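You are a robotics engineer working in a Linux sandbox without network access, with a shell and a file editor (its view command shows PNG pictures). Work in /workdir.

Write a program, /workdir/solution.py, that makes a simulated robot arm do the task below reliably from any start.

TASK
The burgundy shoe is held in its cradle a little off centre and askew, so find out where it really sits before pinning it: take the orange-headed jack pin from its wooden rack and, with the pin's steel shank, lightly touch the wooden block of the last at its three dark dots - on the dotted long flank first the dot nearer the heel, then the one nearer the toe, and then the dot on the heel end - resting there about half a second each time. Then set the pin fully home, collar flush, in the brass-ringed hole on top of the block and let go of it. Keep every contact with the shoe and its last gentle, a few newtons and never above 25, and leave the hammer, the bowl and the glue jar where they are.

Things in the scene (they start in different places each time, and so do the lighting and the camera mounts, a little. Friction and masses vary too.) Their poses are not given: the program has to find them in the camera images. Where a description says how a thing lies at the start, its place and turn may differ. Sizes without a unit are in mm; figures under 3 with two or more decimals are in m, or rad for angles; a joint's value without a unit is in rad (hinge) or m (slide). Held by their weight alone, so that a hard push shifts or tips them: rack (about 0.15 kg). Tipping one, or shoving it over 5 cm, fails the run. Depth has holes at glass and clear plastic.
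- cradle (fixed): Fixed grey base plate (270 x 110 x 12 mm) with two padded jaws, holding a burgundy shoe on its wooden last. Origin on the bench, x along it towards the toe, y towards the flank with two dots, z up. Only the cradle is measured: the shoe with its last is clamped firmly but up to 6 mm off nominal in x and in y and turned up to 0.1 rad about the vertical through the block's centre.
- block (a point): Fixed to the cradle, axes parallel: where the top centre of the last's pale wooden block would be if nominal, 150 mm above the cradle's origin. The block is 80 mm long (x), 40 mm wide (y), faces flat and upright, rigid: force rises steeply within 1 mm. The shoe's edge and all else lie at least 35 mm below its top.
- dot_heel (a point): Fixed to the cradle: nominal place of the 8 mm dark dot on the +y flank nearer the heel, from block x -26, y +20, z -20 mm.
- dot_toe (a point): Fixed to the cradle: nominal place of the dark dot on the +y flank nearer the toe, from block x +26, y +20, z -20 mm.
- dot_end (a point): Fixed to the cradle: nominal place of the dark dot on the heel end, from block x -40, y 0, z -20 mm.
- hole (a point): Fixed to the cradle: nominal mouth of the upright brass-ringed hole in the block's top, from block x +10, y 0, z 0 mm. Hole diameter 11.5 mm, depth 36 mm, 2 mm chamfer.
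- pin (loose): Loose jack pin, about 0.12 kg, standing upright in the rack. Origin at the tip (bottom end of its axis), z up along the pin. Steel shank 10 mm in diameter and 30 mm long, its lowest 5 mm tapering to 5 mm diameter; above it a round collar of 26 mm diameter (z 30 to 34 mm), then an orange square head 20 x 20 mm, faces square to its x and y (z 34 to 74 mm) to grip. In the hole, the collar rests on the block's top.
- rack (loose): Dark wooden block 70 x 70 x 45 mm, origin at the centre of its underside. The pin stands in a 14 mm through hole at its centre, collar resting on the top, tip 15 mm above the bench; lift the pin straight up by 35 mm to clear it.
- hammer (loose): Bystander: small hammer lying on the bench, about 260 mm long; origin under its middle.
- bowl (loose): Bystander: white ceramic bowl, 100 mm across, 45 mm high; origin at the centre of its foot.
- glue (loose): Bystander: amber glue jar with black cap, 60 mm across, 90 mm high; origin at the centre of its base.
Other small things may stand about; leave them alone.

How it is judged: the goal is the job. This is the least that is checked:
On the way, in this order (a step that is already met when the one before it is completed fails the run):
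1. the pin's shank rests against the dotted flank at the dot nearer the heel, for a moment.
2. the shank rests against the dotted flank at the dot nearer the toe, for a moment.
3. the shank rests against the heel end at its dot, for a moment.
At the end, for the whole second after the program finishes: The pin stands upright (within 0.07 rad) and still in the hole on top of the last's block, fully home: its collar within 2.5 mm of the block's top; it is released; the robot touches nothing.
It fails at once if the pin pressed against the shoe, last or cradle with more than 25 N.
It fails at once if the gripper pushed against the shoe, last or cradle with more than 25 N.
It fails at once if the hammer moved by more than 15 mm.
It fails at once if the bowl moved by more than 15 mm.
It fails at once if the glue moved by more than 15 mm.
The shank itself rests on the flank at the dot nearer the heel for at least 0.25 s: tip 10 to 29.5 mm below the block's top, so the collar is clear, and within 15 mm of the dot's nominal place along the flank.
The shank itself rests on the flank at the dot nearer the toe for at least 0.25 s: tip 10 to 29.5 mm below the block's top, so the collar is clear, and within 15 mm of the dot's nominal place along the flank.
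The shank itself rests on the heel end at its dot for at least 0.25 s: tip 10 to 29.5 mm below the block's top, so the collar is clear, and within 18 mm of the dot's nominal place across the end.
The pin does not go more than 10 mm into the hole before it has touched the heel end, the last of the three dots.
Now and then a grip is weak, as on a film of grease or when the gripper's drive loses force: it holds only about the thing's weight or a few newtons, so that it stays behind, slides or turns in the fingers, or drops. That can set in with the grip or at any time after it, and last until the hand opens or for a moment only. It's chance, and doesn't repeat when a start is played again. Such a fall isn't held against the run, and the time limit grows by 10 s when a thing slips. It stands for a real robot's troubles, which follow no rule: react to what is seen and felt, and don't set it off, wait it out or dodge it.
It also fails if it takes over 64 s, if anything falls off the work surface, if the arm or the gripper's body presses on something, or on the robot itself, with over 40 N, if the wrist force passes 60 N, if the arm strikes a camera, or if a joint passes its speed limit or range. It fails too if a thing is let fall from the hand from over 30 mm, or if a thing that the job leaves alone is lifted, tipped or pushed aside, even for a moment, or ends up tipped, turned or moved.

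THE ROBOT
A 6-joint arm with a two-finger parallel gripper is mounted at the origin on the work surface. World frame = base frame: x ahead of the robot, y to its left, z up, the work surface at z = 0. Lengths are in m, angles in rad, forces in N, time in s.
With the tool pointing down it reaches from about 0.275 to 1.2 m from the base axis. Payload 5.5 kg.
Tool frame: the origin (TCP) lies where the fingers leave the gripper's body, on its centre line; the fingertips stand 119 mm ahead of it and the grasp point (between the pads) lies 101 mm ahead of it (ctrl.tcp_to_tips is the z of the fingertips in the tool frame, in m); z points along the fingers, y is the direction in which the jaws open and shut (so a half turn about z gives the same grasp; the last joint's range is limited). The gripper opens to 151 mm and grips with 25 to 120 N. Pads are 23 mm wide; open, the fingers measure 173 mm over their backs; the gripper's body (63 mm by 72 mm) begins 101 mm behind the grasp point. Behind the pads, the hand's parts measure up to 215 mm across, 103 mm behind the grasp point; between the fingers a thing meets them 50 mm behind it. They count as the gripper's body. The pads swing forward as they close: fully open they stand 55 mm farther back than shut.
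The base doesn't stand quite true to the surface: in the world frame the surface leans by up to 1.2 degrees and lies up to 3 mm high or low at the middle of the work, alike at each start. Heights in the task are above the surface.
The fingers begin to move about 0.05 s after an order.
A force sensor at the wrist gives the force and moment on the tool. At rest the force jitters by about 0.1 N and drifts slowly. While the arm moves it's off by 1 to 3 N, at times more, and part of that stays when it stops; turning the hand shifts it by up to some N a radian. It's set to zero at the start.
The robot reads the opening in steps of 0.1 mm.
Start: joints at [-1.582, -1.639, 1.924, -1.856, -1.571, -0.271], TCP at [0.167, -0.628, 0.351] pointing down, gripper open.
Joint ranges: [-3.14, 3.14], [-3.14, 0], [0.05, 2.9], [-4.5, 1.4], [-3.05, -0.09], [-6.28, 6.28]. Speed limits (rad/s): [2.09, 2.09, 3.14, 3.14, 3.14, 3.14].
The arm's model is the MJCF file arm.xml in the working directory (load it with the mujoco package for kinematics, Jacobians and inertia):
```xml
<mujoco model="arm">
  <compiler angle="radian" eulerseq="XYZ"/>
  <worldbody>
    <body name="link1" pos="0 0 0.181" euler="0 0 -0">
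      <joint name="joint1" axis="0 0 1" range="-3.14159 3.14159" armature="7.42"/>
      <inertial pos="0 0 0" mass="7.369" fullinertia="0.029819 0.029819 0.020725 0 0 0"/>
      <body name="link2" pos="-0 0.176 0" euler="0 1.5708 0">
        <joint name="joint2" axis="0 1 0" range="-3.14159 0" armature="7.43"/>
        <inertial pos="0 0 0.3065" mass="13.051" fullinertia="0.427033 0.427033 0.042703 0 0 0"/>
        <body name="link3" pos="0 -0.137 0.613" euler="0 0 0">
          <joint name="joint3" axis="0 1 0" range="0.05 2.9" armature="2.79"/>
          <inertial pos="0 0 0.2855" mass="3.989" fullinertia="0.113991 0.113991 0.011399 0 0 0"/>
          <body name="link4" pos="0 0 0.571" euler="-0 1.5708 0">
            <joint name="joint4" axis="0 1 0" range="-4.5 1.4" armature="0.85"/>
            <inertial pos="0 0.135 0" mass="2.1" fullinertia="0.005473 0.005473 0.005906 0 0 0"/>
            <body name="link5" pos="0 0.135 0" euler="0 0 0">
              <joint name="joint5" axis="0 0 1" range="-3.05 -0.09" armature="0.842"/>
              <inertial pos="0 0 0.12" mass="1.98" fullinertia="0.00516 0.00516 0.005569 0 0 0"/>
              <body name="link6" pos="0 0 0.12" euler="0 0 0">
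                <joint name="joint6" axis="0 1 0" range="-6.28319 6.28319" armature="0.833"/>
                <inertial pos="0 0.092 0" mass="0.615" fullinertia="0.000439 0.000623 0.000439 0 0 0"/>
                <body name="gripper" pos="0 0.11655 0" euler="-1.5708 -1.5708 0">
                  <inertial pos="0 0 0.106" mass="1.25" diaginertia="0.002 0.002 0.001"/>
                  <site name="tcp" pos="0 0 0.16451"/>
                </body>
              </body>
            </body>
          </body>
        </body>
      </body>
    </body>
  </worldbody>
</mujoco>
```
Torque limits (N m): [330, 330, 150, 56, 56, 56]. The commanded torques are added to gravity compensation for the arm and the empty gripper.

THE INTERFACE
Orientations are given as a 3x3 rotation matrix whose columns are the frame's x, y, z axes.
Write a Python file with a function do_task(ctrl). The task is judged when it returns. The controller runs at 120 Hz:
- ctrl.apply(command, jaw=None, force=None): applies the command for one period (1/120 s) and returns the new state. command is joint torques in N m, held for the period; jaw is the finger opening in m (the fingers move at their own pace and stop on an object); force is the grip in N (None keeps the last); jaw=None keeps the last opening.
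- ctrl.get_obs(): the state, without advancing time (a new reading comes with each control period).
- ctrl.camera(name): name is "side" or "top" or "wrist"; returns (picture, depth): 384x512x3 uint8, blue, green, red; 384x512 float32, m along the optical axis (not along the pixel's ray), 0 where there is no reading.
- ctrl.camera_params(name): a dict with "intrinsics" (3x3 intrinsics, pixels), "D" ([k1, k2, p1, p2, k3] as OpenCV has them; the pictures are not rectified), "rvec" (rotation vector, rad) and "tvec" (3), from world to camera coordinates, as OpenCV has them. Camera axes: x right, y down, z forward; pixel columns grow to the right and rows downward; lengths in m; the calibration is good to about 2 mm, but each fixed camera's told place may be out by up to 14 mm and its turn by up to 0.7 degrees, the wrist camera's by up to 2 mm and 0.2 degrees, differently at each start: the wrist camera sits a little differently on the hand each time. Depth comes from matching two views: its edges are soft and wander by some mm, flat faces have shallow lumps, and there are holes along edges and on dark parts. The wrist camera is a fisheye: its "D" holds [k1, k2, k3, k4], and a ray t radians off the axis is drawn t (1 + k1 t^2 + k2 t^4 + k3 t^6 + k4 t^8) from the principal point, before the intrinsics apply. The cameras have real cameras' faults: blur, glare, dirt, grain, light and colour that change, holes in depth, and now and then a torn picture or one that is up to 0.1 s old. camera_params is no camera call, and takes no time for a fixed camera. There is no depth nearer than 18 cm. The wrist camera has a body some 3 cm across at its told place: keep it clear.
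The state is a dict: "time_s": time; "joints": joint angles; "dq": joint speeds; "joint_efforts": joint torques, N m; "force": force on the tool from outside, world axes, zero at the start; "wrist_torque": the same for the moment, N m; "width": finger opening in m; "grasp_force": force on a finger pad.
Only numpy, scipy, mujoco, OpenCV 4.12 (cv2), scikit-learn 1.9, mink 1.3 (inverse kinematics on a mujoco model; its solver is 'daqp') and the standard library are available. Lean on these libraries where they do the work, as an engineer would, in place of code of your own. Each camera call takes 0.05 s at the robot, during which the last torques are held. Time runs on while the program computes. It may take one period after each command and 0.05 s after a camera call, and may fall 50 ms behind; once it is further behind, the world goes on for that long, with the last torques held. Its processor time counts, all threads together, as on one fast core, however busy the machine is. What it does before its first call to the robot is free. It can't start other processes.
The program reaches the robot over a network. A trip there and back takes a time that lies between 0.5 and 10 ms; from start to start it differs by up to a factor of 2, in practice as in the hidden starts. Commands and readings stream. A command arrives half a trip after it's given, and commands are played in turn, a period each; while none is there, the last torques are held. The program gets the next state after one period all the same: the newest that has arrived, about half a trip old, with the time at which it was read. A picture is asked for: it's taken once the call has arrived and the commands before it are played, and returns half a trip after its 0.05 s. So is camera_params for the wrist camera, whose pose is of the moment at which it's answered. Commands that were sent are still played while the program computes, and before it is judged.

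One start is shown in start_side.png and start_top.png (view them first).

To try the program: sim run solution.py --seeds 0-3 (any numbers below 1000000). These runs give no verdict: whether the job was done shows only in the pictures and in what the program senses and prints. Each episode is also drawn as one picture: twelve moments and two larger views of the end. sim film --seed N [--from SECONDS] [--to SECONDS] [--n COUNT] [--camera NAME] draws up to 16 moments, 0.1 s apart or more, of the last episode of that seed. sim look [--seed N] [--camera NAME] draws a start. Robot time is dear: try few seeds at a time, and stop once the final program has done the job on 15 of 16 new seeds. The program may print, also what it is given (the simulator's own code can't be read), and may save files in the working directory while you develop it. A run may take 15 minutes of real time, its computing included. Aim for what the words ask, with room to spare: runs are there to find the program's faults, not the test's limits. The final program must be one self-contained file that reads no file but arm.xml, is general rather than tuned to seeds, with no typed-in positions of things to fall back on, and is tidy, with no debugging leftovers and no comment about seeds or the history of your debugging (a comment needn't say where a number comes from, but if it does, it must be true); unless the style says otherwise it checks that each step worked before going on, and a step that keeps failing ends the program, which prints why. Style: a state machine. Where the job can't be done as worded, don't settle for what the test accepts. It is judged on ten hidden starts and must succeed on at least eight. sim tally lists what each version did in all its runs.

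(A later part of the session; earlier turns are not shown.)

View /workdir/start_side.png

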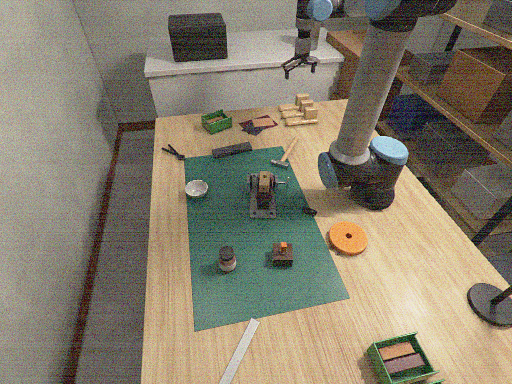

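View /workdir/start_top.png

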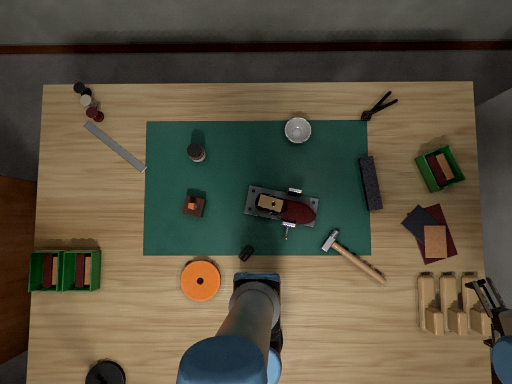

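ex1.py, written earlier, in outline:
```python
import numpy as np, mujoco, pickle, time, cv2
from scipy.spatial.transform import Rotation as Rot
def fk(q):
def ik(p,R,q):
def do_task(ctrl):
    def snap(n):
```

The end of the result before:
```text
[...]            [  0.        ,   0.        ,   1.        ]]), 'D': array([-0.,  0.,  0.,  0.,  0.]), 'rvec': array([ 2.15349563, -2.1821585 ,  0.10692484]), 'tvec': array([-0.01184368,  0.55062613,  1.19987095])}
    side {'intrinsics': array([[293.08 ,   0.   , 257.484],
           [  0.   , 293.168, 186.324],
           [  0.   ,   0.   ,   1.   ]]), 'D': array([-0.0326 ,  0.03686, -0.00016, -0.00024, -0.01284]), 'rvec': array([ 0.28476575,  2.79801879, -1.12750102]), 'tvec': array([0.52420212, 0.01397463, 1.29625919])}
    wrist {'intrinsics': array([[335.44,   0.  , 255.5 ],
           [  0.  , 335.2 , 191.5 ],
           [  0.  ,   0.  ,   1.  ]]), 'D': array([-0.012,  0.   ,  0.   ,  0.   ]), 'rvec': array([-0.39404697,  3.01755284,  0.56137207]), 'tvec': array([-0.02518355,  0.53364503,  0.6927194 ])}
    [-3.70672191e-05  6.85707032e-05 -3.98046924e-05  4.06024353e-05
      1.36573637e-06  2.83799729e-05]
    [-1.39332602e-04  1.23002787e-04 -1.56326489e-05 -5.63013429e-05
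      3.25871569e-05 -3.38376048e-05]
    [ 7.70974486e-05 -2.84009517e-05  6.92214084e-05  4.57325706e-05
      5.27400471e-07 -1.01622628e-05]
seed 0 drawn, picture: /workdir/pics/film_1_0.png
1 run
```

```bash
cd /workdir; cat > v1.py <<'E'
import pickle,numpy as np,cv2
import matplotlib
E
python v1.py; python - <<'E'
import pickle,numpy as np,cv2
from ex1 import *
np.set_printoptions(precision=4,suppress=True,linewidth=200)
o=pickle.load(open('d/ex1.pkl','rb'))
rows=[]
for n,im,dp,cp,ob in o['pics']:
    v=dp[dp>0]; lo,hi=np.percentile(v,[1,90])
    dd=cv2.applyColorMap(np.uint8(np.clip((dp-lo)/(hi-lo),0,1)*255),cv2.COLORMAP_TURBO); dd[dp==0]=0
    rows.append(np.vstack([im,dd]))
    if n=='wrist':
        p,R,_=fk(ob['joints']); Rc=cv2.Rodrigues(cp['rvec'])[0]; c=-Rc.T@cp['tvec']
        print(R.T@(c-p),'\n',R.T@Rc.T)
cv2.imwrite('m.png',np.hstack([rows[i] for i in (0,3,4,6)]))
L=o['log']
for ob,qd,vd,ad,t in L[::15]:
    print(round(ob['time_s'],3),(qd-ob['joints'])*1e3,(fk(qd)[0]-fk(ob['joints'])[0])*1e3,ob['force'].round(2),t.round(1),ob['width'])
E
```

View /workdir/m.png

View /workdir/pics/film_1_0.png

```text
[ 0.0973  0.0255 -0.1048] 
 [[-0.0002 -0.9337 -0.3581]
 [ 1.     -0.0002  0.0001]
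 [-0.0001 -0.3581  0.9337]]
[ 0.0973  0.0255 -0.1048] 
 [[-0.0002 -0.9337 -0.3581]
 [ 1.     -0.0002  0.0001]
 [-0.0001 -0.3581  0.9337]]
[ 0.0973  0.0255 -0.1048] 
 [[-0.0002 -0.9337 -0.3581]
 [ 1.     -0.0002  0.0001]
 [-0.0001 -0.3581  0.9337]]
[ 0.0973  0.0255 -0.1048] 
 [[-0.0001 -0.9337 -0.3581]
 [ 1.     -0.0002  0.0001]
 [-0.0001 -0.3581  0.9337]]
0.15 [-0.0003 -0.0038  0.0061  0.003   0.0012 -0.0017] [ 0.0002  0.0041 -0.0021] [-0.01  0.03 -0.  ] [-0.1  0.2  0.2 -0.  -0.1  0. ] 0.150795
0.275 [ 0.0705 -0.0098  0.0279  0.0415  0.0224 -0.0202] [ 0.0508  0.0375 -0.0174] [-0.61 -0.38 -0.15] [ 5.9 -0.8  0.4  0.1  0.1 -0.1] 0.14364
0.4 [ 0.0384  0.0074  0.0143  0.0058 -0.0282 -0.0056] [ 0.0161  0.0134 -0.0149] [-1.58 -0.37  0.17] [ 9.6 -2.4  0.6  0.1  0.2 -0.2] 0.1269
0.525 [ 0.162   0.0145 -0.0138  0.004  -0.0675 -0.0377] [ 0.0815  0.0226 -0.0003] [-1.42 -0.39 -0.82] [13.  -4.2  0.5  0.2  0.3 -0.3] 0.104895
0.65 [ 0.2362 -0.0078 -0.0142  0.0192 -0.0946 -0.0744] [0.117  0.0489 0.012 ] [-1.77  0.04 -0.31] [14.6 -3.5  0.7  0.2  0.2 -0.3] 0.080595
0.775 [ 0.3428  0.0079  0.0037 -0.0067 -0.1154 -0.1404] [ 0.1703  0.0788 -0.0065] [-2.42 -0.78  0.44] [14.4 -4.5  0.5  0.1  0.3 -0.3] 0.06048
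0.9 [ 0.4482  0.0188 -0.0058 -0.0149 -0.1656 -0.1616] [ 0.209   0.1104 -0.0058] [-1.85 -1.77 -0.27] [13.4 -3.6  0.8  0.2  0.2 -0.3] 0.04995
1.025 [ 0.6148  0.0111 -0.0054 -0.0015 -0.1938 -0.1994] [ 0.2739  0.1867 -0.0029] [ 0.42 -0.46 -0.12] [11.6 -4.   1.3  0.2  0.  -0.3] 0.04995
1.15 [ 0.657   0.0547  0.0186  0.0207 -0.2313 -0.247 ] [ 0.2556  0.2323 -0.0474] [-0.11 -0.95  0.18] [ 9.7 -2.7  1.6  0.4  0.1 -0.3] 0.04995
1.275 [ 0.7694  0.0142 -0.0401 -0.0383 -0.2284 -0.271 ] [0.2877 0.2757 0.0233] [-1.03 -1.04 -0.1 ] [ 6.8 -2.3  0.9  0.3 -0.1 -0.2] 0.04995
1.4 [ 0.7893  0.035  -0.0319 -0.0252 -0.2563 -0.2937] [0.2463 0.3108 0.0044] [-0.3   0.63 -0.48] [ 3.7 -1.9  0.7  0.1 -0.2 -0.1] 0.04995
1.525 [ 0.8738  0.0431 -0.0042 -0.0296 -0.2312 -0.2552] [ 0.2275  0.3865 -0.0179] [-0.89  0.24  0.28] [ 0.5 -0.6  0.7  0.2 -0.1 -0.1] 0.04995
1.65 [ 0.8084  0.0328  0.0149 -0.0546 -0.1951 -0.285 ] [ 0.1664  0.3781 -0.0217] [-0.29  0.54  0.99] [-2.1  0.8  0.3  0.1 -0.2 -0. ] 0.04995
1.775 [ 0.8051  0.0067  0.0146 -0.0047 -0.2105 -0.2668] [ 0.1039  0.3932 -0.013 ] [-1.19  1.11 -0.46] [-4.3  0.7  0.3  0.1 -0.2  0.1] 0.04995
1.9 [ 0.7151  0.0327 -0.0015  0.0047 -0.1344 -0.2355] [ 0.0724  0.36   -0.0171] [-0.75  0.    0.11] [-7.1  2.5  0.2 -0.  -0.3  0.1] 0.04995
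2.025 [ 0.5969 -0.0051 -0.0283  0.0098 -0.1193 -0.1827] [0.0377 0.2978 0.0207] [-0.91  0.43 -0.45] [-8.9  3.4 -0.3 -0.  -0.2  0.2] 0.04995
2.15 [ 0.4854  0.0042 -0.0049 -0.0089 -0.1064 -0.1512] [0.014  0.2393 0.0022] [-2.14  0.58 -0.31] [-9.7  2.9 -0.3 -0.1 -0.3  0.2] 0.04995
2.275 [ 0.3772  0.0029 -0.0063  0.0132 -0.0919 -0.1163] [-0.0022  0.1843  0.0012] [-1.6   0.23  0.16] [-9.8  2.9 -0.3 -0.1 -0.2  0.1] 0.04995
2.4 [ 0.209  -0.0234 -0.0148  0.0275 -0.0128 -0.0732] [-0.006   0.1139  0.019 ] [-1.98 -0.44 -0.48] [-7.7  2.9 -0.4 -0.1 -0.1  0.1] 0.04995
2.525 [ 0.1411  0.0119  0.0152  0.0053  0.0054 -0.0421] [-0.0042  0.0807 -0.0172] [-2.26 -0.82 -0.11] [-5.4  1.8  0.2 -0.  -0.1  0.1] 0.04995
2.65 [ 0.0575  0.0255  0.0119  0.0436  0.0223 -0.0233] [-0.0093  0.0414 -0.0266] [-1.67 -1.27 -0.04] [ 0.2  0.5  0.3  0.   0.  -0. ] 0.04995
2.775 [ 0.0158 -0.0357  0.0219 -0.0019  0.0353  0.0083] [-0.0113  0.0229  0.004 ] [-1.75 -1.43 -0.24] [-0.3 -0.4 -0.   0.   0.  -0. ] 0.04995
2.9 [-0.0046 -0.0248  0.0317  0.001   0.0073  0.0118] [-0.0162  0.005  -0.0087] [-1.68 -1.38 -0.  ] [-0.4  0.8  0.5  0.1 -0.   0. ] 0.04995
3.025 [ 0.0004 -0.0213 -0.0441  0.0196 -0.0118  0.022 ] [ 0.0061 -0.0053  0.0387] [-1.91 -1.24 -0.11] [-0.1  1.   0.   0.  -0.   0. ] 0.04995
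3.15 [-0.0119  0.0025  0.0095  0.0099  0.0301 -0.0097] [-0.003   0.0034 -0.009 ] [-1.72 -1.32 -0.19] [0.  0.9 0.2 0.  0.  0. ] 0.04995
3.275 [ 0.0032  0.0068 -0.0202  0.0225  0.0292 -0.0019] [0.0054 0.0086 0.0074] [-1.74 -1.18 -0.17] [ 0.1 -0.1  0.1  0.   0.   0.1] 0.04995
3.45 [-0.0034  0.0951 -0.006   0.0191  0.0239  0.046 ] [ 0.0172 -0.0005 -0.0479] [-1.88 -1.64  0.2 ] [ 3.6  1.5  0.8 -0.   0.1  0.3] 0.04995
3.575 [ 0.0658  0.0277  0.0185 -0.0224 -0.0252  0.0648] [ 0.0019  0.0281 -0.0244] [-2.19 -2.27  0.18] [ 9.7  3.3  1.1 -0.2  0.1  0.9] 0.04995
3.7 [ 0.1495  0.0216  0.0325 -0.1041 -0.0473  0.1284] [ 0.0138  0.064  -0.0209] [-2.1  -2.71  0.5 ] [12.   3.3  1.1 -0.4  0.2  1. ] 0.04995
3.825 [ 0.255   0.1104 -0.0375 -0.1236 -0.0767  0.3299] [ 0.0545  0.1033 -0.0184] [-1.39 -2.46  0.56] [12.2  3.3  0.7 -0.4  0.2  1.1] 0.04995
3.95 [ 0.358   0.1041 -0.0476 -0.1892 -0.1065  0.4729] [ 0.0616  0.1534 -0.0013] [-1.76 -1.8  -0.06] [ 9.6  2.2  0.8 -0.3  0.1  0.9] 0.04995
4.075 [ 0.4877  0.1637 -0.0427 -0.2683 -0.1434  0.6031] [ 0.0669  0.2192 -0.0288] [-1.12 -2.16  0.76] [ 5.4  1.4  0.9 -0.1  0.1  0.6] 0.04995
4.2 [ 0.5475  0.1578 -0.0475 -0.299  -0.153   0.6425] [ 0.0516  0.2583 -0.0203] [-0.85 -1.92  0.6 ] [ 1.2 -0.2  0.3 -0.  -0.1  0.1] 0.04995
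4.325 [ 0.5111  0.1359 -0.037  -0.3334 -0.1432  0.6648] [ 0.0408  0.2479 -0.0123] [-2.14 -0.55 -0.11] [-3.3 -1.9 -0.7  0.  -0.2 -0.3] 0.04995
4.45 [ 0.4538  0.1142 -0.0352 -0.2693 -0.1133  0.5956] [ 0.015   0.2282 -0.0098] [-1.46  0.23 -0.88] [-8.  -2.9 -0.9  0.2 -0.2 -0.6] 0.04995
4.575 [ 0.3397  0.0932 -0.013  -0.182  -0.094   0.5119] [-0.0072  0.169  -0.0234] [-2.01  0.06 -0.78] [-10.3  -3.   -1.2   0.2  -0.3  -0.8] 0.04995
4.7 [ 0.2284  0.0825 -0.0134 -0.1487 -0.035   0.3467] [ 0.0031  0.1234 -0.0211] [-2.28 -0.52 -0.21] [-9.  -2.7 -1.3  0.2 -0.2 -0.8] 0.04995
4.825 [ 0.1286  0.0815  0.0249 -0.0839 -0.0076  0.204 ] [-0.0109  0.0714 -0.0533] [-2.13 -0.66 -0.26] [-4.1 -1.1 -0.1  0.2 -0.1 -0.4] 0.04995
4.95 [ 0.0469  0.0377 -0.0024 -0.0489 -0.0062  0.0787] [ 0.0078  0.0267 -0.0144] [-1.88 -1.15 -0.04] [ 0.1  0.4  0.1  0.  -0.  -0.1] 0.04995
5.075 [ 0.0121 -0.0314 -0.0277 -0.0013  0.021  -0.0283] [0.0063 0.0139 0.0364] [-1.83 -1.38 -0.11] [ 0.1 -0.3 -0.1 -0.   0.  -0. ] 0.04995
5.2 [-0.0085 -0.0289  0.0186  0.0233  0.0252 -0.0151] [-0.0177 -0.0002  0.0018] [-2.05 -1.19 -0.13] [ 0.1 -0.2  0.1 -0.   0.  -0. ] 0.04995
5.325 [ 0.0252 -0.0306  0.0108  0.0319  0.0228 -0.0029] [-0.0249  0.0178  0.0069] [-1.84 -1.32 -0.03] [ 0.1  0.6  0.2  0.1 -0.  -0.1] 0.04995
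5.45 [-0.0142  0.0102 -0.0103 -0.0041 -0.0029 -0.0024] [ 0.011  -0.0076  0.0013] [-1.98 -1.31  0.03] [ 0.  -0.2 -0.1 -0.  -0.  -0. ] 0.04995
5.575 [-0.0229  0.0631  0.0167 -0.0007 -0.0229  0.0308] [ 0.0061 -0.0191 -0.0474] [-1.87 -1.21 -0.18] [-0.1  0.9  0.5  0.1 -0.   0. ] 0.04995
5.758 [-0.084   0.078  -0.0486 -0.0559  0.0291 -0.0555] [ 0.0683 -0.0315 -0.0068] [-1.81 -1.28 -0.12] [-0.2 -0.2  0.1  0.  -0.   0. ] 0.04995
5.883 [-0.0082  0.0363  0.0268 -0.0187 -0.0441 -0.0031] [ 0.0002 -0.0173 -0.0362] [-1.88 -1.41  0.09] [-0.7 -0.   0.3 -0.  -0.1 -0. ] 0.04995
6.008 [-0.032   0.0041 -0.0332  0.0175 -0.0039  0.0008] [ 0.0199 -0.0171  0.0171] [-2.01 -1.18 -0.06] [-0.5  0.1 -0.1  0.   0.  -0. ] 0.04995
6.133 [-0.0071  0.0071  0.0012  0.017  -0.0004  0.0089] [-0.0027 -0.0047 -0.007 ] [-1.94 -1.17 -0.01] [-0.5 -0.6  0.3  0.1 -0.  -0.1] 0.04995
6.258 [-0.0272  0.0281  0.0047  0.0045  0.0186 -0.0037] [ 0.0058 -0.0098 -0.0198] [-1.92 -1.26 -0.02] [-0.8 -0.   0.1 -0.  -0.  -0. ] 0.04995
6.383 [ 0.0138 -0.0052  0.0341  0.0001  0.0093 -0.0121] [-0.0209  0.0079 -0.0192] [-1.84 -1.12 -0.08] [ 0.3 -0.2  0.2  0.  -0.  -0. ] 0.04995
6.508 [-0.013  -0.0076  0.0134 -0.0306 -0.0033 -0.0603] [ 0.0045 -0.0079 -0.0006] [-2.21 -1.18 -0.05] [-0.6 -0.3 -0.3 -0.  -0.1 -0.1] 0.04995
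6.633 [ 0.0129 -0.0022  0.002   0.0062  0.0332 -0.0409] [-0.0073  0.016  -0.0008] [-1.94 -1.    0.15] [ 0.1 -0.2 -0.1  0.  -0.  -0. ] 0.04995
6.758 [-0.0017 -0.0003  0.0067  0.016   0.0075 -0.0319] [-0.0076  0.0002 -0.0061] [-2.04 -1.07 -0.04] [-0.2 -0.2 -0.   0.  -0.   0. ] 0.04995
6.883 [-0.0174 -0.0199 -0.0105 -0.0134  0.0127 -0.0177] [ 0.0103 -0.0052  0.0199] [-1.99 -1.   -0.  ] [-0.4  1.3  0.4 -0.   0.   0. ] 0.04995
7.008 [-0.0112  0.0052  0.0021 -0.0096  0.0181 -0.0358] [ 0.0044 -0.0009 -0.0032] [-1.98 -1.2  -0.02] [ 0.7  0.   0.3 -0.   0.1 -0. ] 0.04995
7.133 [-0.0016 -0.0131 -0.0243 -0.0116  0.0196 -0.0125] [0.0133 0.0062 0.0248] [-2.06 -0.98  0.05] [ 0.4 -0.2 -0.3  0.   0.   0. ] 0.04995
7.258 [-0.0167  0.0125  0.0089 -0.0097  0.0179 -0.0204] [ 0.0033 -0.0042 -0.0118] [-1.99 -1.   -0.07] [ 0.   0.   0.2  0.1 -0.1 -0. ] 0.04995
7.383 [-0.0166 -0.01   -0.0003  0.0362 -0.0105 -0.0246] [-0.0068 -0.0134  0.0016] [-1.83 -1.13  0.01] [-0.3  0.2  0.2  0.  -0.1  0. ] 0.04995
7.508 [ 0.0013 -0.0026  0.0008  0.0344 -0.0049 -0.0238] [-0.0105 -0.0019 -0.0032] [-1.88 -1.04 -0.05] [ 0.1  0.1 -0.2  0.  -0.   0. ] 0.04995
7.633 [-0.0282 -0.0288  0.003   0.054  -0.0062 -0.0186] [-0.013  -0.0196  0.0081] [-1.7  -1.11  0.05] [-0.3 -0.4 -0.  -0.  -0.   0.1] 0.04995
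7.758 [ 0.0273 -0.0335  0.0073  0.0393  0.0085 -0.0165] [-0.0253  0.0152  0.0098] [-1.68 -0.98  0.06] [0.8 0.1 0.2 0.  0.  0. ] 0.04995
7.883 [ 0.0325  0.0122  0.0097  0.0302 -0.0421  0.0073] [-0.0181  0.0047 -0.017 ] [-1.8  -1.13  0.04] [-0.2  0.3 -0.1  0.1 -0.1  0. ] 0.04995
8.008 [ 0.004  -0.0351 -0.0063  0.0191 -0.0222 -0.0137] [-0.0067 -0.0048  0.022 ] [-1.85 -1.01  0.08] [-0.  -0.3  0.1  0.  -0.   0. ] 0.04995
8.133 [-0.0017 -0.0453 -0.0392 -0.0088  0.0286 -0.0229] [0.0156 0.009  0.0526] [-1.69 -1.16 -0.34] [-0.3  0.4 -0.5 -0.1  0.  -0. ] 0.04995
8.258 [-0.0222  0.0022  0.0061  0.0215  0.0179 -0.0023] [-0.004  -0.0082 -0.0078] [-1.62 -1.07  0.08] [-0.   0.3  0.2  0.   0.  -0. ] 0.04995
Traceback (most recent call last):
  File "/workdir/v1.py", line 2, in <module>
    import matplotlib
ModuleNotFoundError: No module named 'matplotlib'
```

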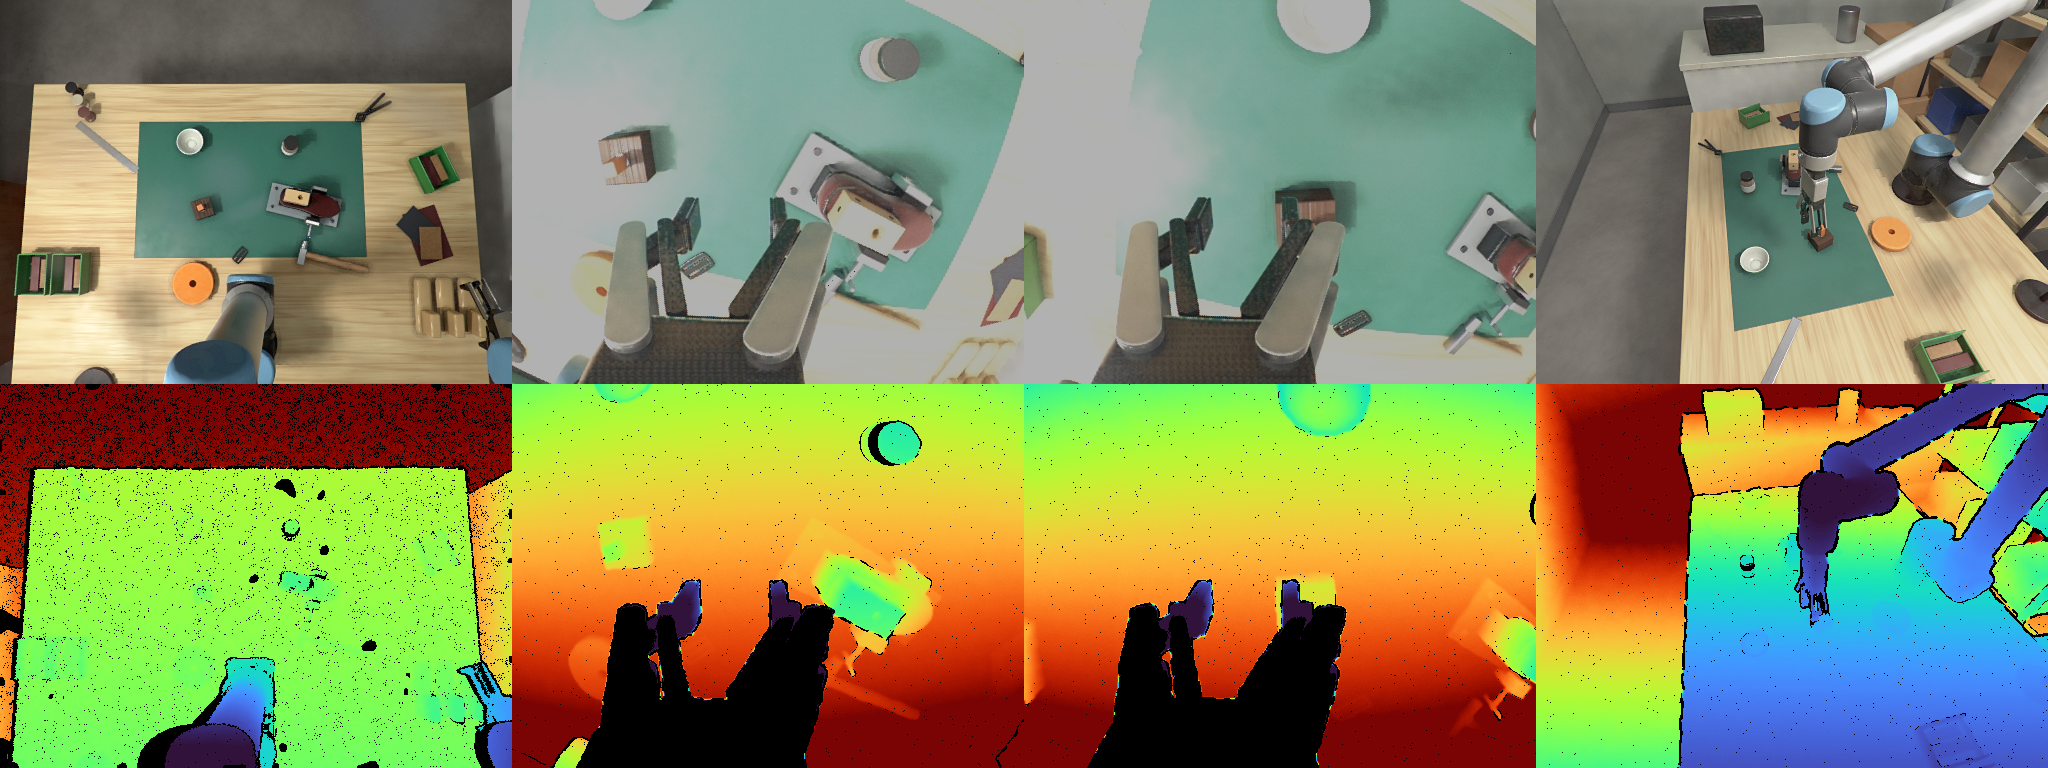

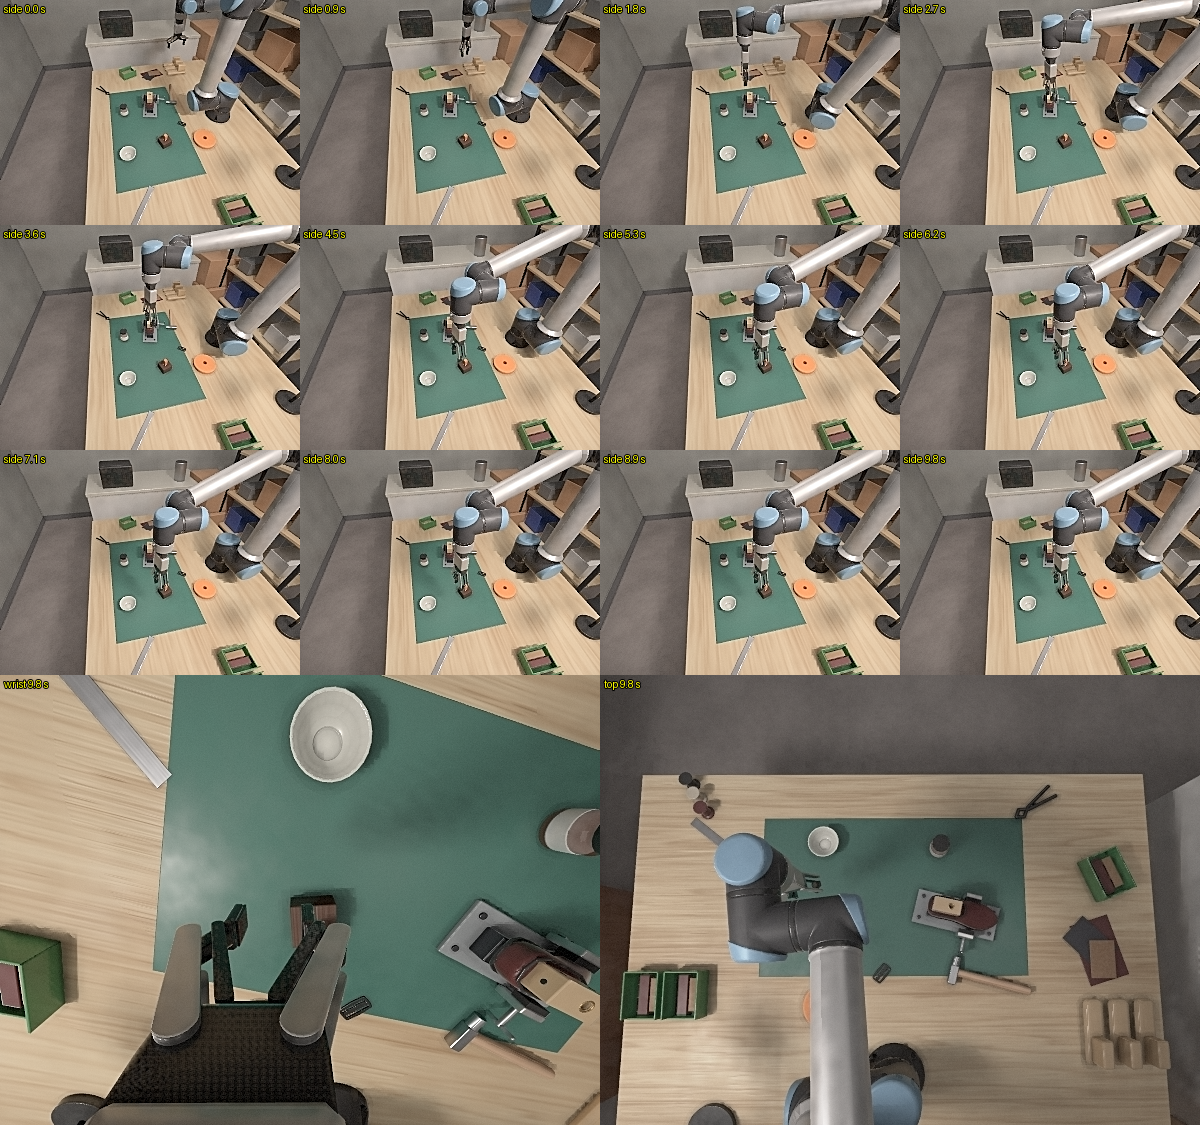

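```bash
cd /workdir; rm v1.py; cat > vis.py <<'E'
import pickle,numpy as np,cv2
np.set_printoptions(precision=4,suppress=True,linewidth=200)
def cloud(n,dp,cp):
    u,v=np.meshgrid(np.arange(512.),np.arange(384.)); px=np.dstack([u,v]).reshape(-1,1,2)
    f=cv2.fisheye.undistortPoints if n=='wrist' else cv2.undistortPoints
    r=f(px,cp['intrinsics'],cp['D']).reshape(384,512,2); r=np.dstack([r,np.ones((384,512))])
    R=cv2.Rodrigues(cp['rvec'])[0]
    return (r*dp[...,None]-cp['tvec'])@R
def col(h,lo,hi,bad):
    dd=cv2.applyColorMap(np.uint8(np.clip((h-lo)/(hi-lo),0,1)*255),cv2.COLORMAP_TURBO); dd[bad]=0; return dd
E
python - <<'E'
from vis import *
o=pickle.load(open('d/ex1.pkl','rb'))
rows=[]
for i in (0,1,3,4):
    n,im,dp,cp,ob=o['pics'][i]; P=cloud(n,dp,cp)
    s=(dp>0)&(abs(P[...,2])<.03)&(P[...,0]>.35)&(P[...,0]<.85)&(abs(P[...,1])<.4)
    Q=P[s]
    for k in range(5):
        A=np.c_[Q[:,:2]-[.6,0],np.ones(len(Q))]; c=np.linalg.lstsq(A,Q[:,2])[0]; r=Q[:,2]-A@c; Q=Q[abs(r)<2.5*r.std()]
    print(n,c,r.std())
    h=P[...,2]-(P[...,:2]-[.6,0])@c[:2]-c[2]
    a=col(h,-.01,.16,dp==0); b=col(h,-.006,.006,dp==0)
    if i<2: a,b,im=[cv2.resize(x[110:302,130:386],None,fx=2,fy=2,interpolation=0) for x in (a,b,im)]
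    rows.append(np.vstack([im,a,b]))
cv2.imwrite('m.png',np.hstack(rows))
E
```

View /workdir/m.png

```text
top [-0.0136  0.007   0.0078] 0.0049378211020867525
side [-0.0222  0.0105 -0.0048] 0.0021606901664965195
wrist [-0.0122  0.0076  0.0031] 0.0009068488585104776
wrist [-0.0123  0.0076  0.0023] 0.00080226105481674
```

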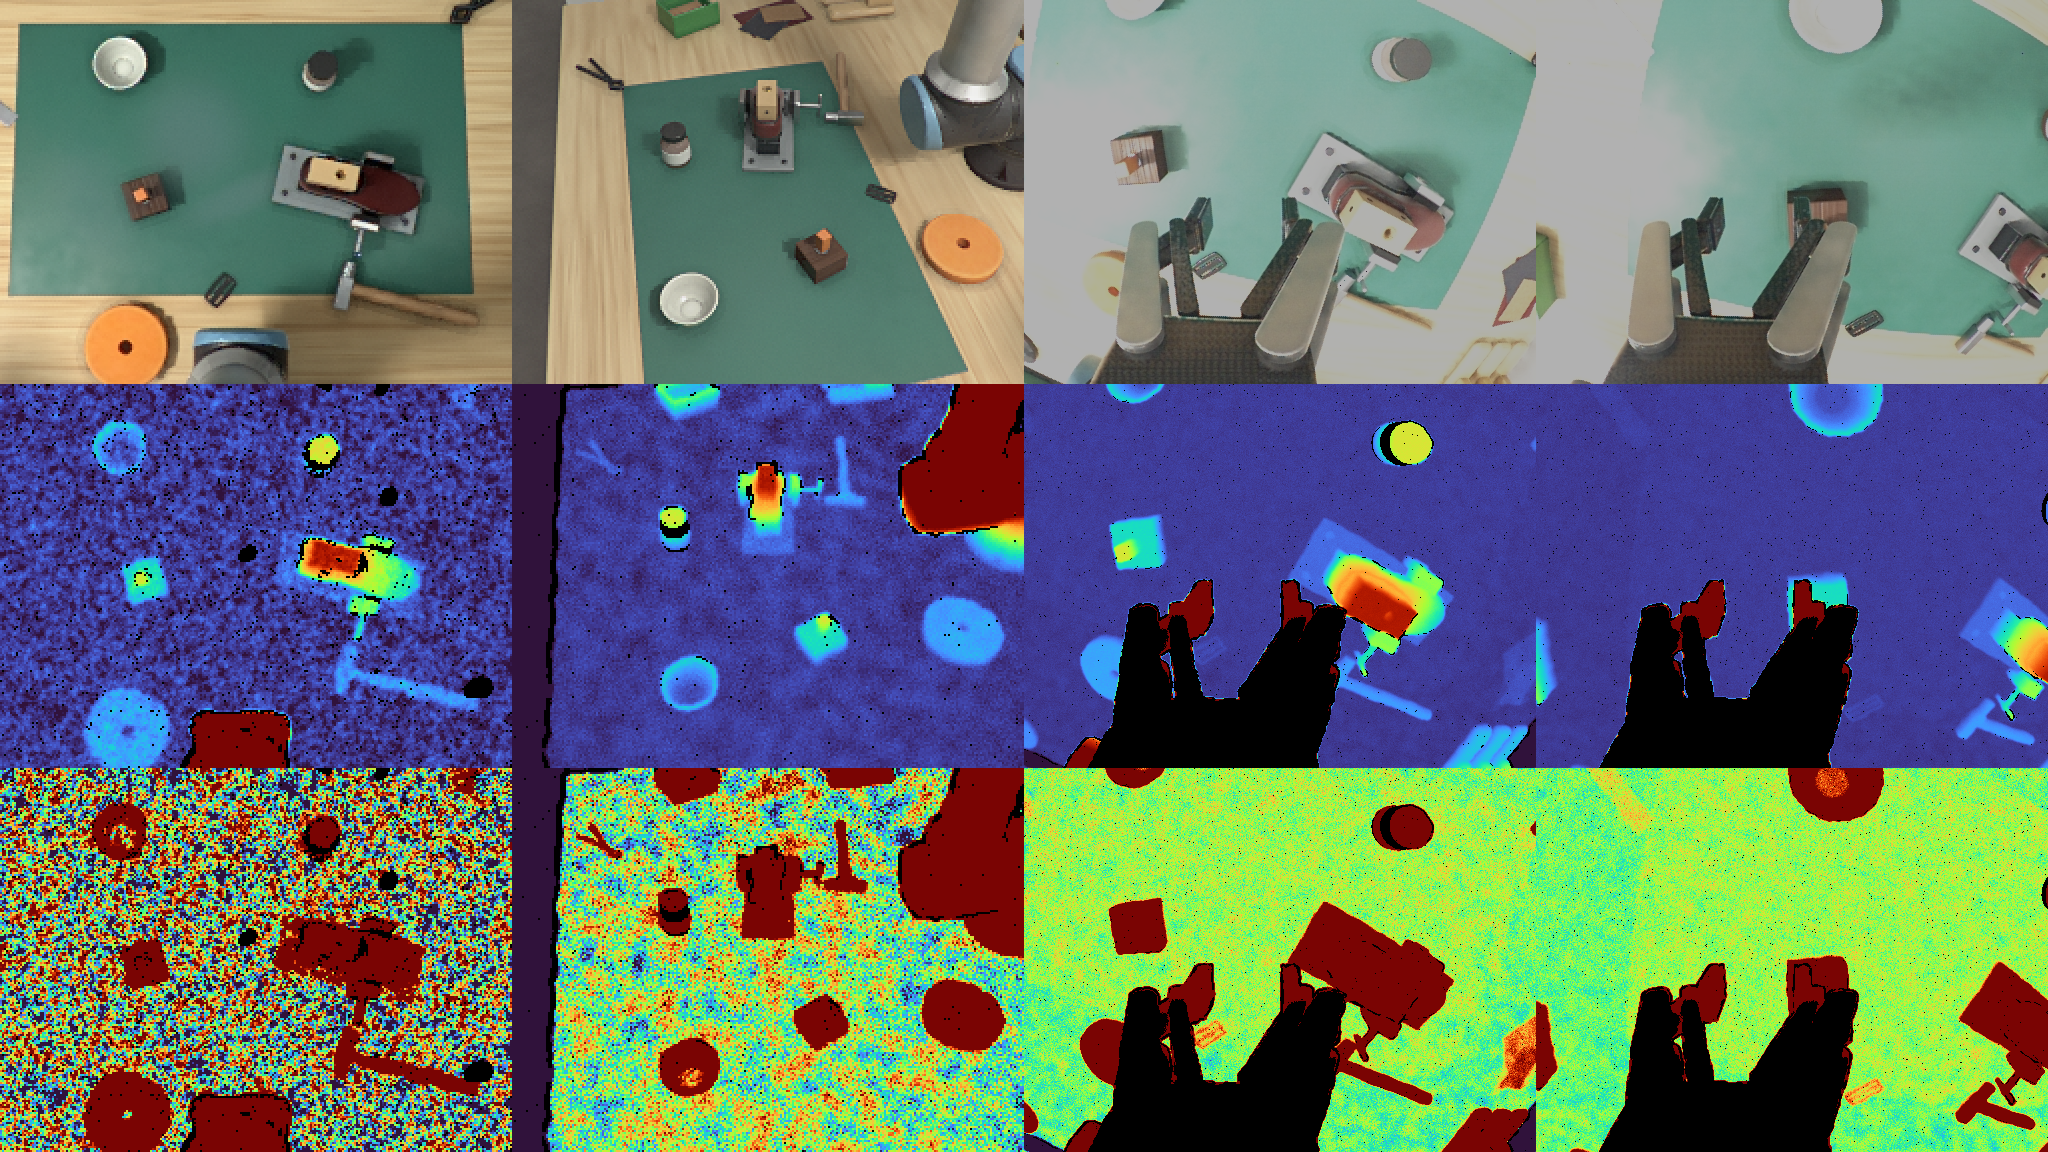

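```bash
cd /workdir; cat > base.py <<'E'
import cv2, mujoco, numpy as np
from scipy.optimize import least_squares
from scipy.spatial.transform import Rotation
DT=1/120
class Failure(Exception): pass
def unit(v): return v/np.linalg.norm(v)
def rz(a): return Rotation.from_euler('z',a).as_matrix()
DOWN=np.diag([1.,-1,-1])
class Arm:
    def __init__(s,ctrl):
        s.ctrl=ctrl; s.m=mujoco.MjModel.from_xml_path('arm.xml'); s.m.opt.gravity[:]=0; s.d=mujoco.MjData(s.m)
        s.J=np.zeros((6,6)); s.Jd=np.zeros((6,6)); s.obs=ctrl.get_obs(); s.read(); s.pr,s.Rr=s.p.copy(),s.R.copy()
        s.jaw=None; s.grip=None; s.taus=[]; s.F=[]; s.bias=np.zeros(6)
    def read(s):
        m,d=s.m,s.d; d.qpos[:]=s.obs['joints']; d.qvel[:]=s.obs['dq']; mujoco.mj_forward(m,d)
        s.p=d.site_xpos[0].copy(); s.R=d.site_xmat[0].reshape(3,3).copy()
        mujoco.mj_jacSite(m,d,s.J[:3],s.J[3:],0); mujoco.mj_jacDot(m,d,s.Jd[:3],s.Jd[3:],s.p,m.site_bodyid[0])
    def step(s,v=np.zeros(6),a=np.zeros(6)):
        e=np.r_[s.pr-s.p,Rotation.from_matrix(s.Rr@s.R.T).as_rotvec()]; dq=s.d.qvel
        acc=np.linalg.solve(s.J,a+400*e+32*(v-s.J@dq)-s.Jd@dq); t=np.zeros(6); mujoco.mj_mulM(s.m,s.d,t,acc); t+=s.d.qfrc_bias
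        s.taus.append(t); s.send(t)
    def send(s,t):
        s.obs=s.ctrl.apply(t,jaw=s.jaw,force=s.grip); s.read(); s.F.append(s.obs['force'])
    def hold(s,T):
        for _ in range(round(T/DT)): s.step()
    def move(s,p,R=None,speed=.45,T=None):
        p0,R0=s.pr,s.Rr; R=R0 if R is None else R; w=Rotation.from_matrix(R@R0.T).as_rotvec(); dl=np.r_[p-p0,w]; L=np.linalg.norm(dl[:3]); A=np.linalg.norm(w)
        T=T or max(.25,1.875*L/speed,np.sqrt(5.8*L/1.5),1.875*A/1.8,np.sqrt(5.8*A/6)); n=int(np.ceil(T/DT)); T=n*DT
        for k in range(1,n+1):
            u=k/n; x=10*u**3-15*u**4+6*u**5; s.pr=p0+x*dl[:3]; s.Rr=Rotation.from_rotvec(x*w).as_matrix()@R0
            s.step(dl*30*u*u*(1-u)**2/T,dl*60*u*(1-u)*(1-2*u)/T/T)
    def force(s,n=3): return np.mean(s.F[-n:],0)
    def look(s,name):
        s.hold(.12); s.send(np.mean(s.taus[-12:],0))
        im,dp=s.ctrl.camera(name); cp=s.ctrl.camera_params(name); s.obs=s.ctrl.get_obs(); s.read()
        return im,dp,cp
RAYS={}
def cloud(n,dp,cp):
    if n not in RAYS:
        u,v=np.meshgrid(np.arange(0,513.,16),np.arange(0,385.,16)); px=np.dstack([u,v]).reshape(-1,1,2)
        f=cv2.fisheye.undistortPoints if n=='wrist' else cv2.undistortPoints
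        r=f(px,cp['intrinsics'],cp['D']).reshape(*u.shape,2).astype('f4')
        U,V=np.meshgrid(np.arange(512,dtype='f4')/16,np.arange(384,dtype='f4')/16)
        RAYS[n]=np.dstack([cv2.remap(r,U,V,cv2.INTER_LINEAR),np.ones((384,512))])
    P=(RAYS[n]*dp[...,None]-cp['tvec'])@cv2.Rodrigues(cp['rvec'])[0]; P[dp<=0]=np.nan
    return P
def plane(P):
    Q=P[::4,::4].reshape(-1,3); Q=Q[(abs(Q[:,2])<.04)&(np.hypot(Q[:,0],Q[:,1])<1.)]
    A=np.c_[Q[:,:2],np.ones(len(Q))]; k=np.ones(len(Q),bool)
    for _ in range(8):
        c=np.linalg.lstsq(A[k],Q[k,2])[0]; r=Q[:,2]-A@c; k=abs(r)<2.5*1.48*np.median(abs(r[k]))
    return c
def height(P,c): return P[...,2]-P[...,:2]@c[:2]-c[2]
def blobs(mask,amin):
    n,lab,st,_=cv2.connectedComponentsWithStats(mask.astype('u1'))
    return [lab==i for i in range(1,n) if st[i,4]>=amin]
def rect(Q):
    c,(a,b),t=cv2.minAreaRect((Q[:,:2]*1e3).astype('f4')); t=np.radians(t)
    if a<b: a,b,t=b,a,t+np.pi/2
    return np.array(c)/1e3,a/1e3,b/1e3,t
def find_block(P,h,tol):
    best=None
    for b in blobs(cv2.morphologyEx(((h>.15-tol)&(h<.175)).astype('u1'),cv2.MORPH_CLOSE,np.ones((3,3))),60):
        b&=np.isfinite(h); c,L,W,t=rect(P[b]); err=abs(L-.08)+abs(W-.04)
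        if np.hypot(*c)>.3 and (best is None or err<best[0]): best=err,c,t,np.median(h[b]),L,W
    err,c,t,H,L,W=best
    d=(P[...,:2]-c)@rz(t)[:2,:2]; s=(h>.04)&(h<.125)&(abs(d[...,1])<.03)&(abs(d[...,0])<.14)&(abs(d[...,0])>.07)
    if np.mean(d[s][:,0])<0: t+=np.pi
    print('block',c,t,H,L,W,np.mean(d[s][:,0])); return c,t,H
def find_pin_top(im,P,h):
    hsv=cv2.cvtColor(im,cv2.COLOR_BGR2HSV); best=None
    for b in blobs((hsv[...,0]>3)&(hsv[...,0]<20)&(hsv[...,1]>130)&(hsv[...,2]>90)&(h>.06)&(h<.11),6):
        c=np.median(P[b],0); d=np.hypot(P[...,0]-c[0],P[...,1]-c[1])
        e=abs(np.median(h[(d>.02)&(d<.032)])-.045)+abs(np.median(h[(d>.06)&(d<.075)]))
        print('cand',c,b.sum(),e)
        if best is None or e<best[0]: best=e,c
    return best[1]
def do_task(ctrl):
    arm=Arm(ctrl); im,dp,cp=arm.look('top'); P=cloud('top',dp,cp); pl=plane(P); h=height(P,pl)
    c,t,H=find_block(P,h,.02); pin=find_pin_top(im,P,h); arm.look('side')
    arm.jaw=.06; arm.grip=60
    R=rz(t+np.pi)@DOWN; arm.move(np.r_[c,.31]-R@[.075,.025,0],R,speed=.7)
    im,dp,cp=arm.look('wrist'); P=cloud('wrist',dp,cp); pl=plane(P); h=height(P,pl); print('plane',pl)
    c,t,H=find_block(P,h,.006); arm.look('wrist')
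    up=unit(np.r_[-pl[:2],1]); B=Rotation.align_vectors([up],[[0,0,1]])[0].as_matrix()
    bo=np.r_[c,c@pl[:2]+pl[2]+H]; Rb=B@rz(t); R=B@rz(t+np.pi)@DOWN
    arm.move(np.r_[pin[:2],.29]-R@[.085,.025,0],R)
    def head():
        im,dp,cp=arm.look('wrist'); P=cloud('wrist',dp,cp); h=height(P,pl)
        b=max(blobs((h>.083)&(h<.1)&(np.hypot(*(P[...,:2]-pin[:2]).transpose(2,0,1))<.04),20),key=np.sum)
        c,L,W,t=rect(P[b]); print('head',c,L,W,t%(np.pi/2),np.median(h[b])); return c,t,np.median(h[b])
    c,tp,H=head(); tp=t+np.pi+(tp-t+np.pi/4)%(np.pi/2)-np.pi/4; Rg=B@rz(tp)@DOWN
    arm.move(np.r_[c,.245]-Rg@[.03,0,0],Rg); c,t2,H=head(); tp+=(t2-tp+np.pi/4)%(np.pi/2)-np.pi/4; Rg=B@rz(tp)@DOWN
    tip=np.r_[c,c@pl[:2]+pl[2]+.089]-.074*up; off=.1187+.037
    arm.jaw=.04
    arm.move(tip+up*(off+.05),Rg); arm.move(tip+up*off,speed=.12); arm.look('wrist'); arm.jaw=0; arm.hold(.8); print(arm.obs['width'],arm.obs['grasp_force'],arm.force())
    arm.look('wrist'); arm.move(tip+up*(off+.045),speed=.12); arm.look('wrist')
    arm.move(tip+up*(off+.155)); 
    def at(x,y,z): return bo+Rb@[x,y,z+off]
    res=[]
    for (x,y),n in(((-.026,.025),(0,1,0)),((.026,.025),(0,1,0)),((-.045,0),(-1,0,0))):
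        n=np.array(n,float); x,y=np.array([x,y])+.008*n[:2]; n=Rb@n
        arm.move(at(x,y,.015),R); arm.look('wrist'); arm.move(at(x,y,-.023),speed=.1); arm.hold(.2); f0=arm.force(12); p0=arm.pr; k=0; S=[]
        while k<75 and (p0-arm.pr)@n<.018:
            f=(arm.force()-f0)@n; v=-n*np.clip((3-f)*.0025,-.02,.007); arm.pr=arm.pr+v*DT; arm.step(np.r_[v,0,0,0])
            if f>1.5: k+=1; S.append(np.r_[Rb.T@(arm.p+arm.R[:,2]*off-bo),f])
        if S: print('touch',np.mean(S[-30:],0).round(4),'peak',np.max(S,0)[3]); res.append(np.mean(S[-30:],0)[:2])
        else: print('no touch'); return
        arm.move(arm.pr+n*.005); arm.move(arm.pr+up*.038,speed=.15); arm.look('wrist')
    ex=unit(res[1]-res[0]); ey=np.array([-ex[1],ex[0]]); hole=ex*(res[2]@ex+.055)+ey*(res[0]@ey-.025); print('hole',hole,ex)
    arm.move(at(*hole,.012)); arm.look('wrist'); arm.move(at(*hole,.003)); arm.hold(.15); f0=arm.force(12); k=0; pk=0
    for i in range(600):
        f=Rb.T@(arm.force()-f0); v=Rb@np.r_[np.sign(f[:2])*np.maximum(abs(f[:2])-.7,0)*.002,-np.clip((5-f[2])*.004,-.02,.015)]; arm.pr=arm.pr+v*DT; arm.step(np.r_[v,0,0,0]); pk=np.maximum(pk,abs(f))
        if f[2]>3: k+=1
        if k>30: break
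    print('in',Rb.T@(arm.p+arm.R[:,2]*off-bo),pk,f)
    arm.jaw=.05; arm.hold(.6); arm.move(arm.pr+up*.06); arm.look('wrist')
E
cat > rec.py <<'E'
import sys,pickle,os,time,traceback,importlib
sys.path.insert(0,'/workdir')
import numpy as np
np.set_printoptions(precision=4,suppress=True,linewidth=200)
S=importlib.import_module(open('/workdir/which').read().strip())
class W:
    def __init__(s,c): s.c=c; s.log=[]; s.pics=[]; s.tcp_to_tips=c.tcp_to_tips
    def get_obs(s): return s.c.get_obs()
    def apply(s,t,jaw=None,force=None):
        o=s.c.apply(t,jaw=jaw,force=force); s.log.append((o,np.array(t),jaw)); return o
    def camera(s,n):
        o=s.c.get_obs(); im,dp=s.c.camera(n); s.pics.append([n,im,dp,None,o]); return im,dp
    def camera_params(s,n):
        p=s.c.camera_params(n)
        if s.pics and s.pics[-1][0]==n: s.pics[-1][3]=p
        return p
def do_task(c):
    w=W(c)
    try: S.do_task(w)
    except Exception: traceback.print_exc(file=sys.stdout)
    for _ in range(2): c.apply(np.zeros(6))
    n='d/r%d.pkl'%(int.from_bytes(os.urandom(3),'big')); pickle.dump(dict(log=w.log,pics=w.pics),open(n,'wb')); print('saved',n)
E
cat > run.sh <<'E'
#!/bin/bash
sim run rec.py --seeds $1 > last.txt; cat last.txt >> all.txt
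awk '/^seed [0-9]+:/{s=$2; sub(":","",s)} /saved d/{print "mv "$2" d/s"s".pkl"}' last.txt | sh
cat last.txt
E
chmod +x run.sh; echo base > which; time ./run.sh 0-3
```

```text
seed 0: ran (30.2 s, 0.05 s of it while the program computed)
  peaks (forces smoothed over 0.04 s; joint_speed as a share of its limit): {'wrist_N': 8.71, 'joint_speed': 0.42}
  printed:
    block [ 0.5197 -0.1588] 4.483764856600766 0.1459037652435806 0.07812568664550781 0.042546783447265625 -0.10452351087049773
    cand [0.4919 0.1745 0.0947] 33 0.002227317021661476
    cand [ 0.1255 -0.6041  0.093 ] 16 0.044053980088826286
    cand [ 0.1241 -0.6845  0.087 ] 12 0.04729235177900108
    cand [ 0.1242 -0.7602  0.0824] 8 0.06086808707112955
    plane [-0.0129  0.0056  0.0104]
    block [ 0.5136 -0.1608] 4.493891127171629 0.1489941513316173 0.08055982208251954 0.03993072891235352 -0.10004103133075802
    head [0.4828 0.1726] 0.019303260803222658 0.019135063171386718 0.37372918551700796 0.08780094606524881
    head [0.484  0.1746] 0.020126768112182617 0.018938425064086915 0.4125740198873902 0.0876280675771182
    0.017955 60.477139949798584 [-0.5936 -3.121   2.5288]
    touch [-0.0261  0.0232 -0.0229  2.7086] peak 2.8183106230887804
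    touch [ 0.0258  0.0231 -0.0229  2.7116] peak 2.8825772395297182
    touch [-0.0469 -0.0003 -0.0234  2.7131] peak 2.818660826295877
    hole [ 0.0081 -0.0019] [ 1.     -0.0018]
    in [ 0.0086 -0.0014 -0.0283] [ 0.6579  1.8519 11.1336] [ 0.47   -1.0673  9.996 ]
    saved d/r7800753.pkl
seed 1: ran (29.33 s, 0.06 s of it while the program computed)
  peaks (forces smoothed over 0.04 s; joint_speed as a share of its limit): {'wrist_N': 9.11, 'joint_speed': 0.8}
  printed:
    block [0.4213 0.0733] 5.011884081833365 0.14655236923369558 0.08150084686279296 0.04396596908569336 -0.10407011447062531
    cand [0.3682 0.3072 0.0898] 23 0.0018264136225030628
    plane [-0.0103  0.0044  0.0071]
    block [0.4296 0.0522] 5.005493061138907 0.14961584901108674 0.08088542938232422 0.04069342041015625 -0.09803392015244278
    head [0.3781 0.2911] 0.02039559745788574 0.018523323059082032 0.12888355611870872 0.08865353972304098
    head [0.3781 0.2906] 0.02038396644592285 0.018913339614868165 0.0992098495942324 0.08869727328609897
    0.018090000000000002 60.41478191502392 [-1.6335  1.5953  3.432 ]
    touch [-0.0261  0.0252 -0.0228  2.7514] peak 2.893993439668319
    touch [ 0.0259  0.025  -0.0229  2.7398] peak 2.8584850669451387
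    touch [-0.0454 -0.0002 -0.0234  2.7064] peak 2.883187029422274
    hole [0.0096 0.0001] [ 1.    -0.003]
    in [ 0.0101  0.0004 -0.0293] [ 1.2087  2.081  12.7417] [-0.3848 -1.2014  6.9642]
    saved d/r14018017.pkl
seed 2: ran (30.13 s, 0.1 s of it while the program computed)
  peaks (forces smoothed over 0.04 s; joint_speed as a share of its limit): {'wrist_N': 8.1, 'joint_speed': 0.43}
  printed:
    block [ 0.6049 -0.0192] 4.4242565220429455 0.14800685524759893 0.08089851379394532 0.04204507064819336 -0.10824692288935808
    cand [0.5319 0.2947 0.087 ] 25 0.000715226096628576
    cand [ 0.1021 -0.6014  0.0852] 105 0.01434930252892168
    cand [ 0.1167 -0.6845  0.0847] 65 0.03923429588395336
    cand [ 0.1195 -0.7652  0.0822] 22 0.04986625449696823
    cand [ 0.1022 -0.6289  0.0992] 6 0.07520043424505604
    cand [ 0.0991 -0.7598  0.0905] 13 0.05744512286845794
    cand [ 0.0684 -0.6843  0.0705] 6 0.0672162111346093
    cand [ 0.0776 -0.7051  0.1054] 6 0.06576568112425563
    cand [ 0.0717 -0.7627  0.0846] 15 0.05732174972694347
    cand [ 0.0724 -0.6168  0.1036] 6 0.03583659275092664
    cand [ 0.0641 -0.6883  0.0878] 7 0.06820072252069934
    cand [ 0.0538 -0.6089  0.0865] 7 0.01971831127637792
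    plane [-0.0088  0.0052  0.0053]
    block [ 0.593  -0.0237] 4.4455012238487805 0.14970328871560662 0.08112799835205078 0.04000008010864258 -0.10030413520204852
    head [0.5209 0.2872] 0.019989089965820314 0.019382747650146484 0.05151374966961968 0.08845782384775815
    head [0.5214 0.287 ] 0.021363603591918946 0.020500860214233398 1.5638582595230222 0.08857393200297918
    0.018090000000000002 60.09020268917084 [-0.8128  0.2352  2.6573]
    touch [-0.026   0.0234 -0.0227  2.7191] peak 2.9078545704491106
    touch [ 0.026   0.0235 -0.0227  2.6954] peak 2.8110024548301125
    touch [-0.0458 -0.0002 -0.0232  2.6724] peak 2.873184731560915
    hole [ 0.0092 -0.0015] [1.     0.0005]
    in [ 0.0093 -0.0008 -0.0293] [ 0.3992  1.5728 11.0449] [ 0.0351 -0.3474  3.6343]
    saved d/r1723765.pkl
seed 3: ran (16.2 s)
  peaks (forces smoothed over 0.04 s; joint_speed as a share of its limit): {'wrist_N': 8.51, 'joint_speed': 0.45}
  printed:
    block [0.5191 0.03  ] 4.729255826107246 0.14606018653583727 0.07611163330078125 0.03901339721679688 -0.10394962287843416
    cand [0.4808 0.3693 0.091 ] 41 0.002786571266910438
    cand [ 0.1023 -0.7715  0.0929] 32 0.06361938168868794
    cand [ 0.0959 -0.616   0.0862] 6 0.025695115976922825
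    cand [ 0.0671 -0.691   0.089 ] 47 0.07196021202885947
    cand [ 0.0624 -0.769   0.0883] 19 0.05947712458957832
    cand [ 0.0607 -0.6129  0.0978] 17 0.01712521577154208
    plane [-0.0116  0.0043  0.0086]
    block [0.5183 0.038 ] 4.741861730598973 0.14939158895584123 0.08061254119873047 0.03963861846923828 -0.10034416304446171
    head [0.4797 0.3766] 0.017435462951660156 0.017067079544067384 0.02938042174824207 0.08854229847582329
    head [0.4802 0.3766] 0.02123270606994629 0.018913501739501952 1.5660927848356532 0.08874240265685185
    0.019845 5.796783864498138 [-0.5264 -0.4623  0.2976]
    no touch
    saved d/r6978934.pkl
seed 0 drawn, picture: /workdir/pics/film_5_0.png
seed 1 drawn, picture: /workdir/pics/film_5_1.png
seed 2 drawn, picture: /workdir/pics/film_5_2.png
seed 3 drawn, picture: /workdir/pics/film_5_3.png
4 run

real	1m52.238s
user	0m0.075s
sys	0m0.062s
```

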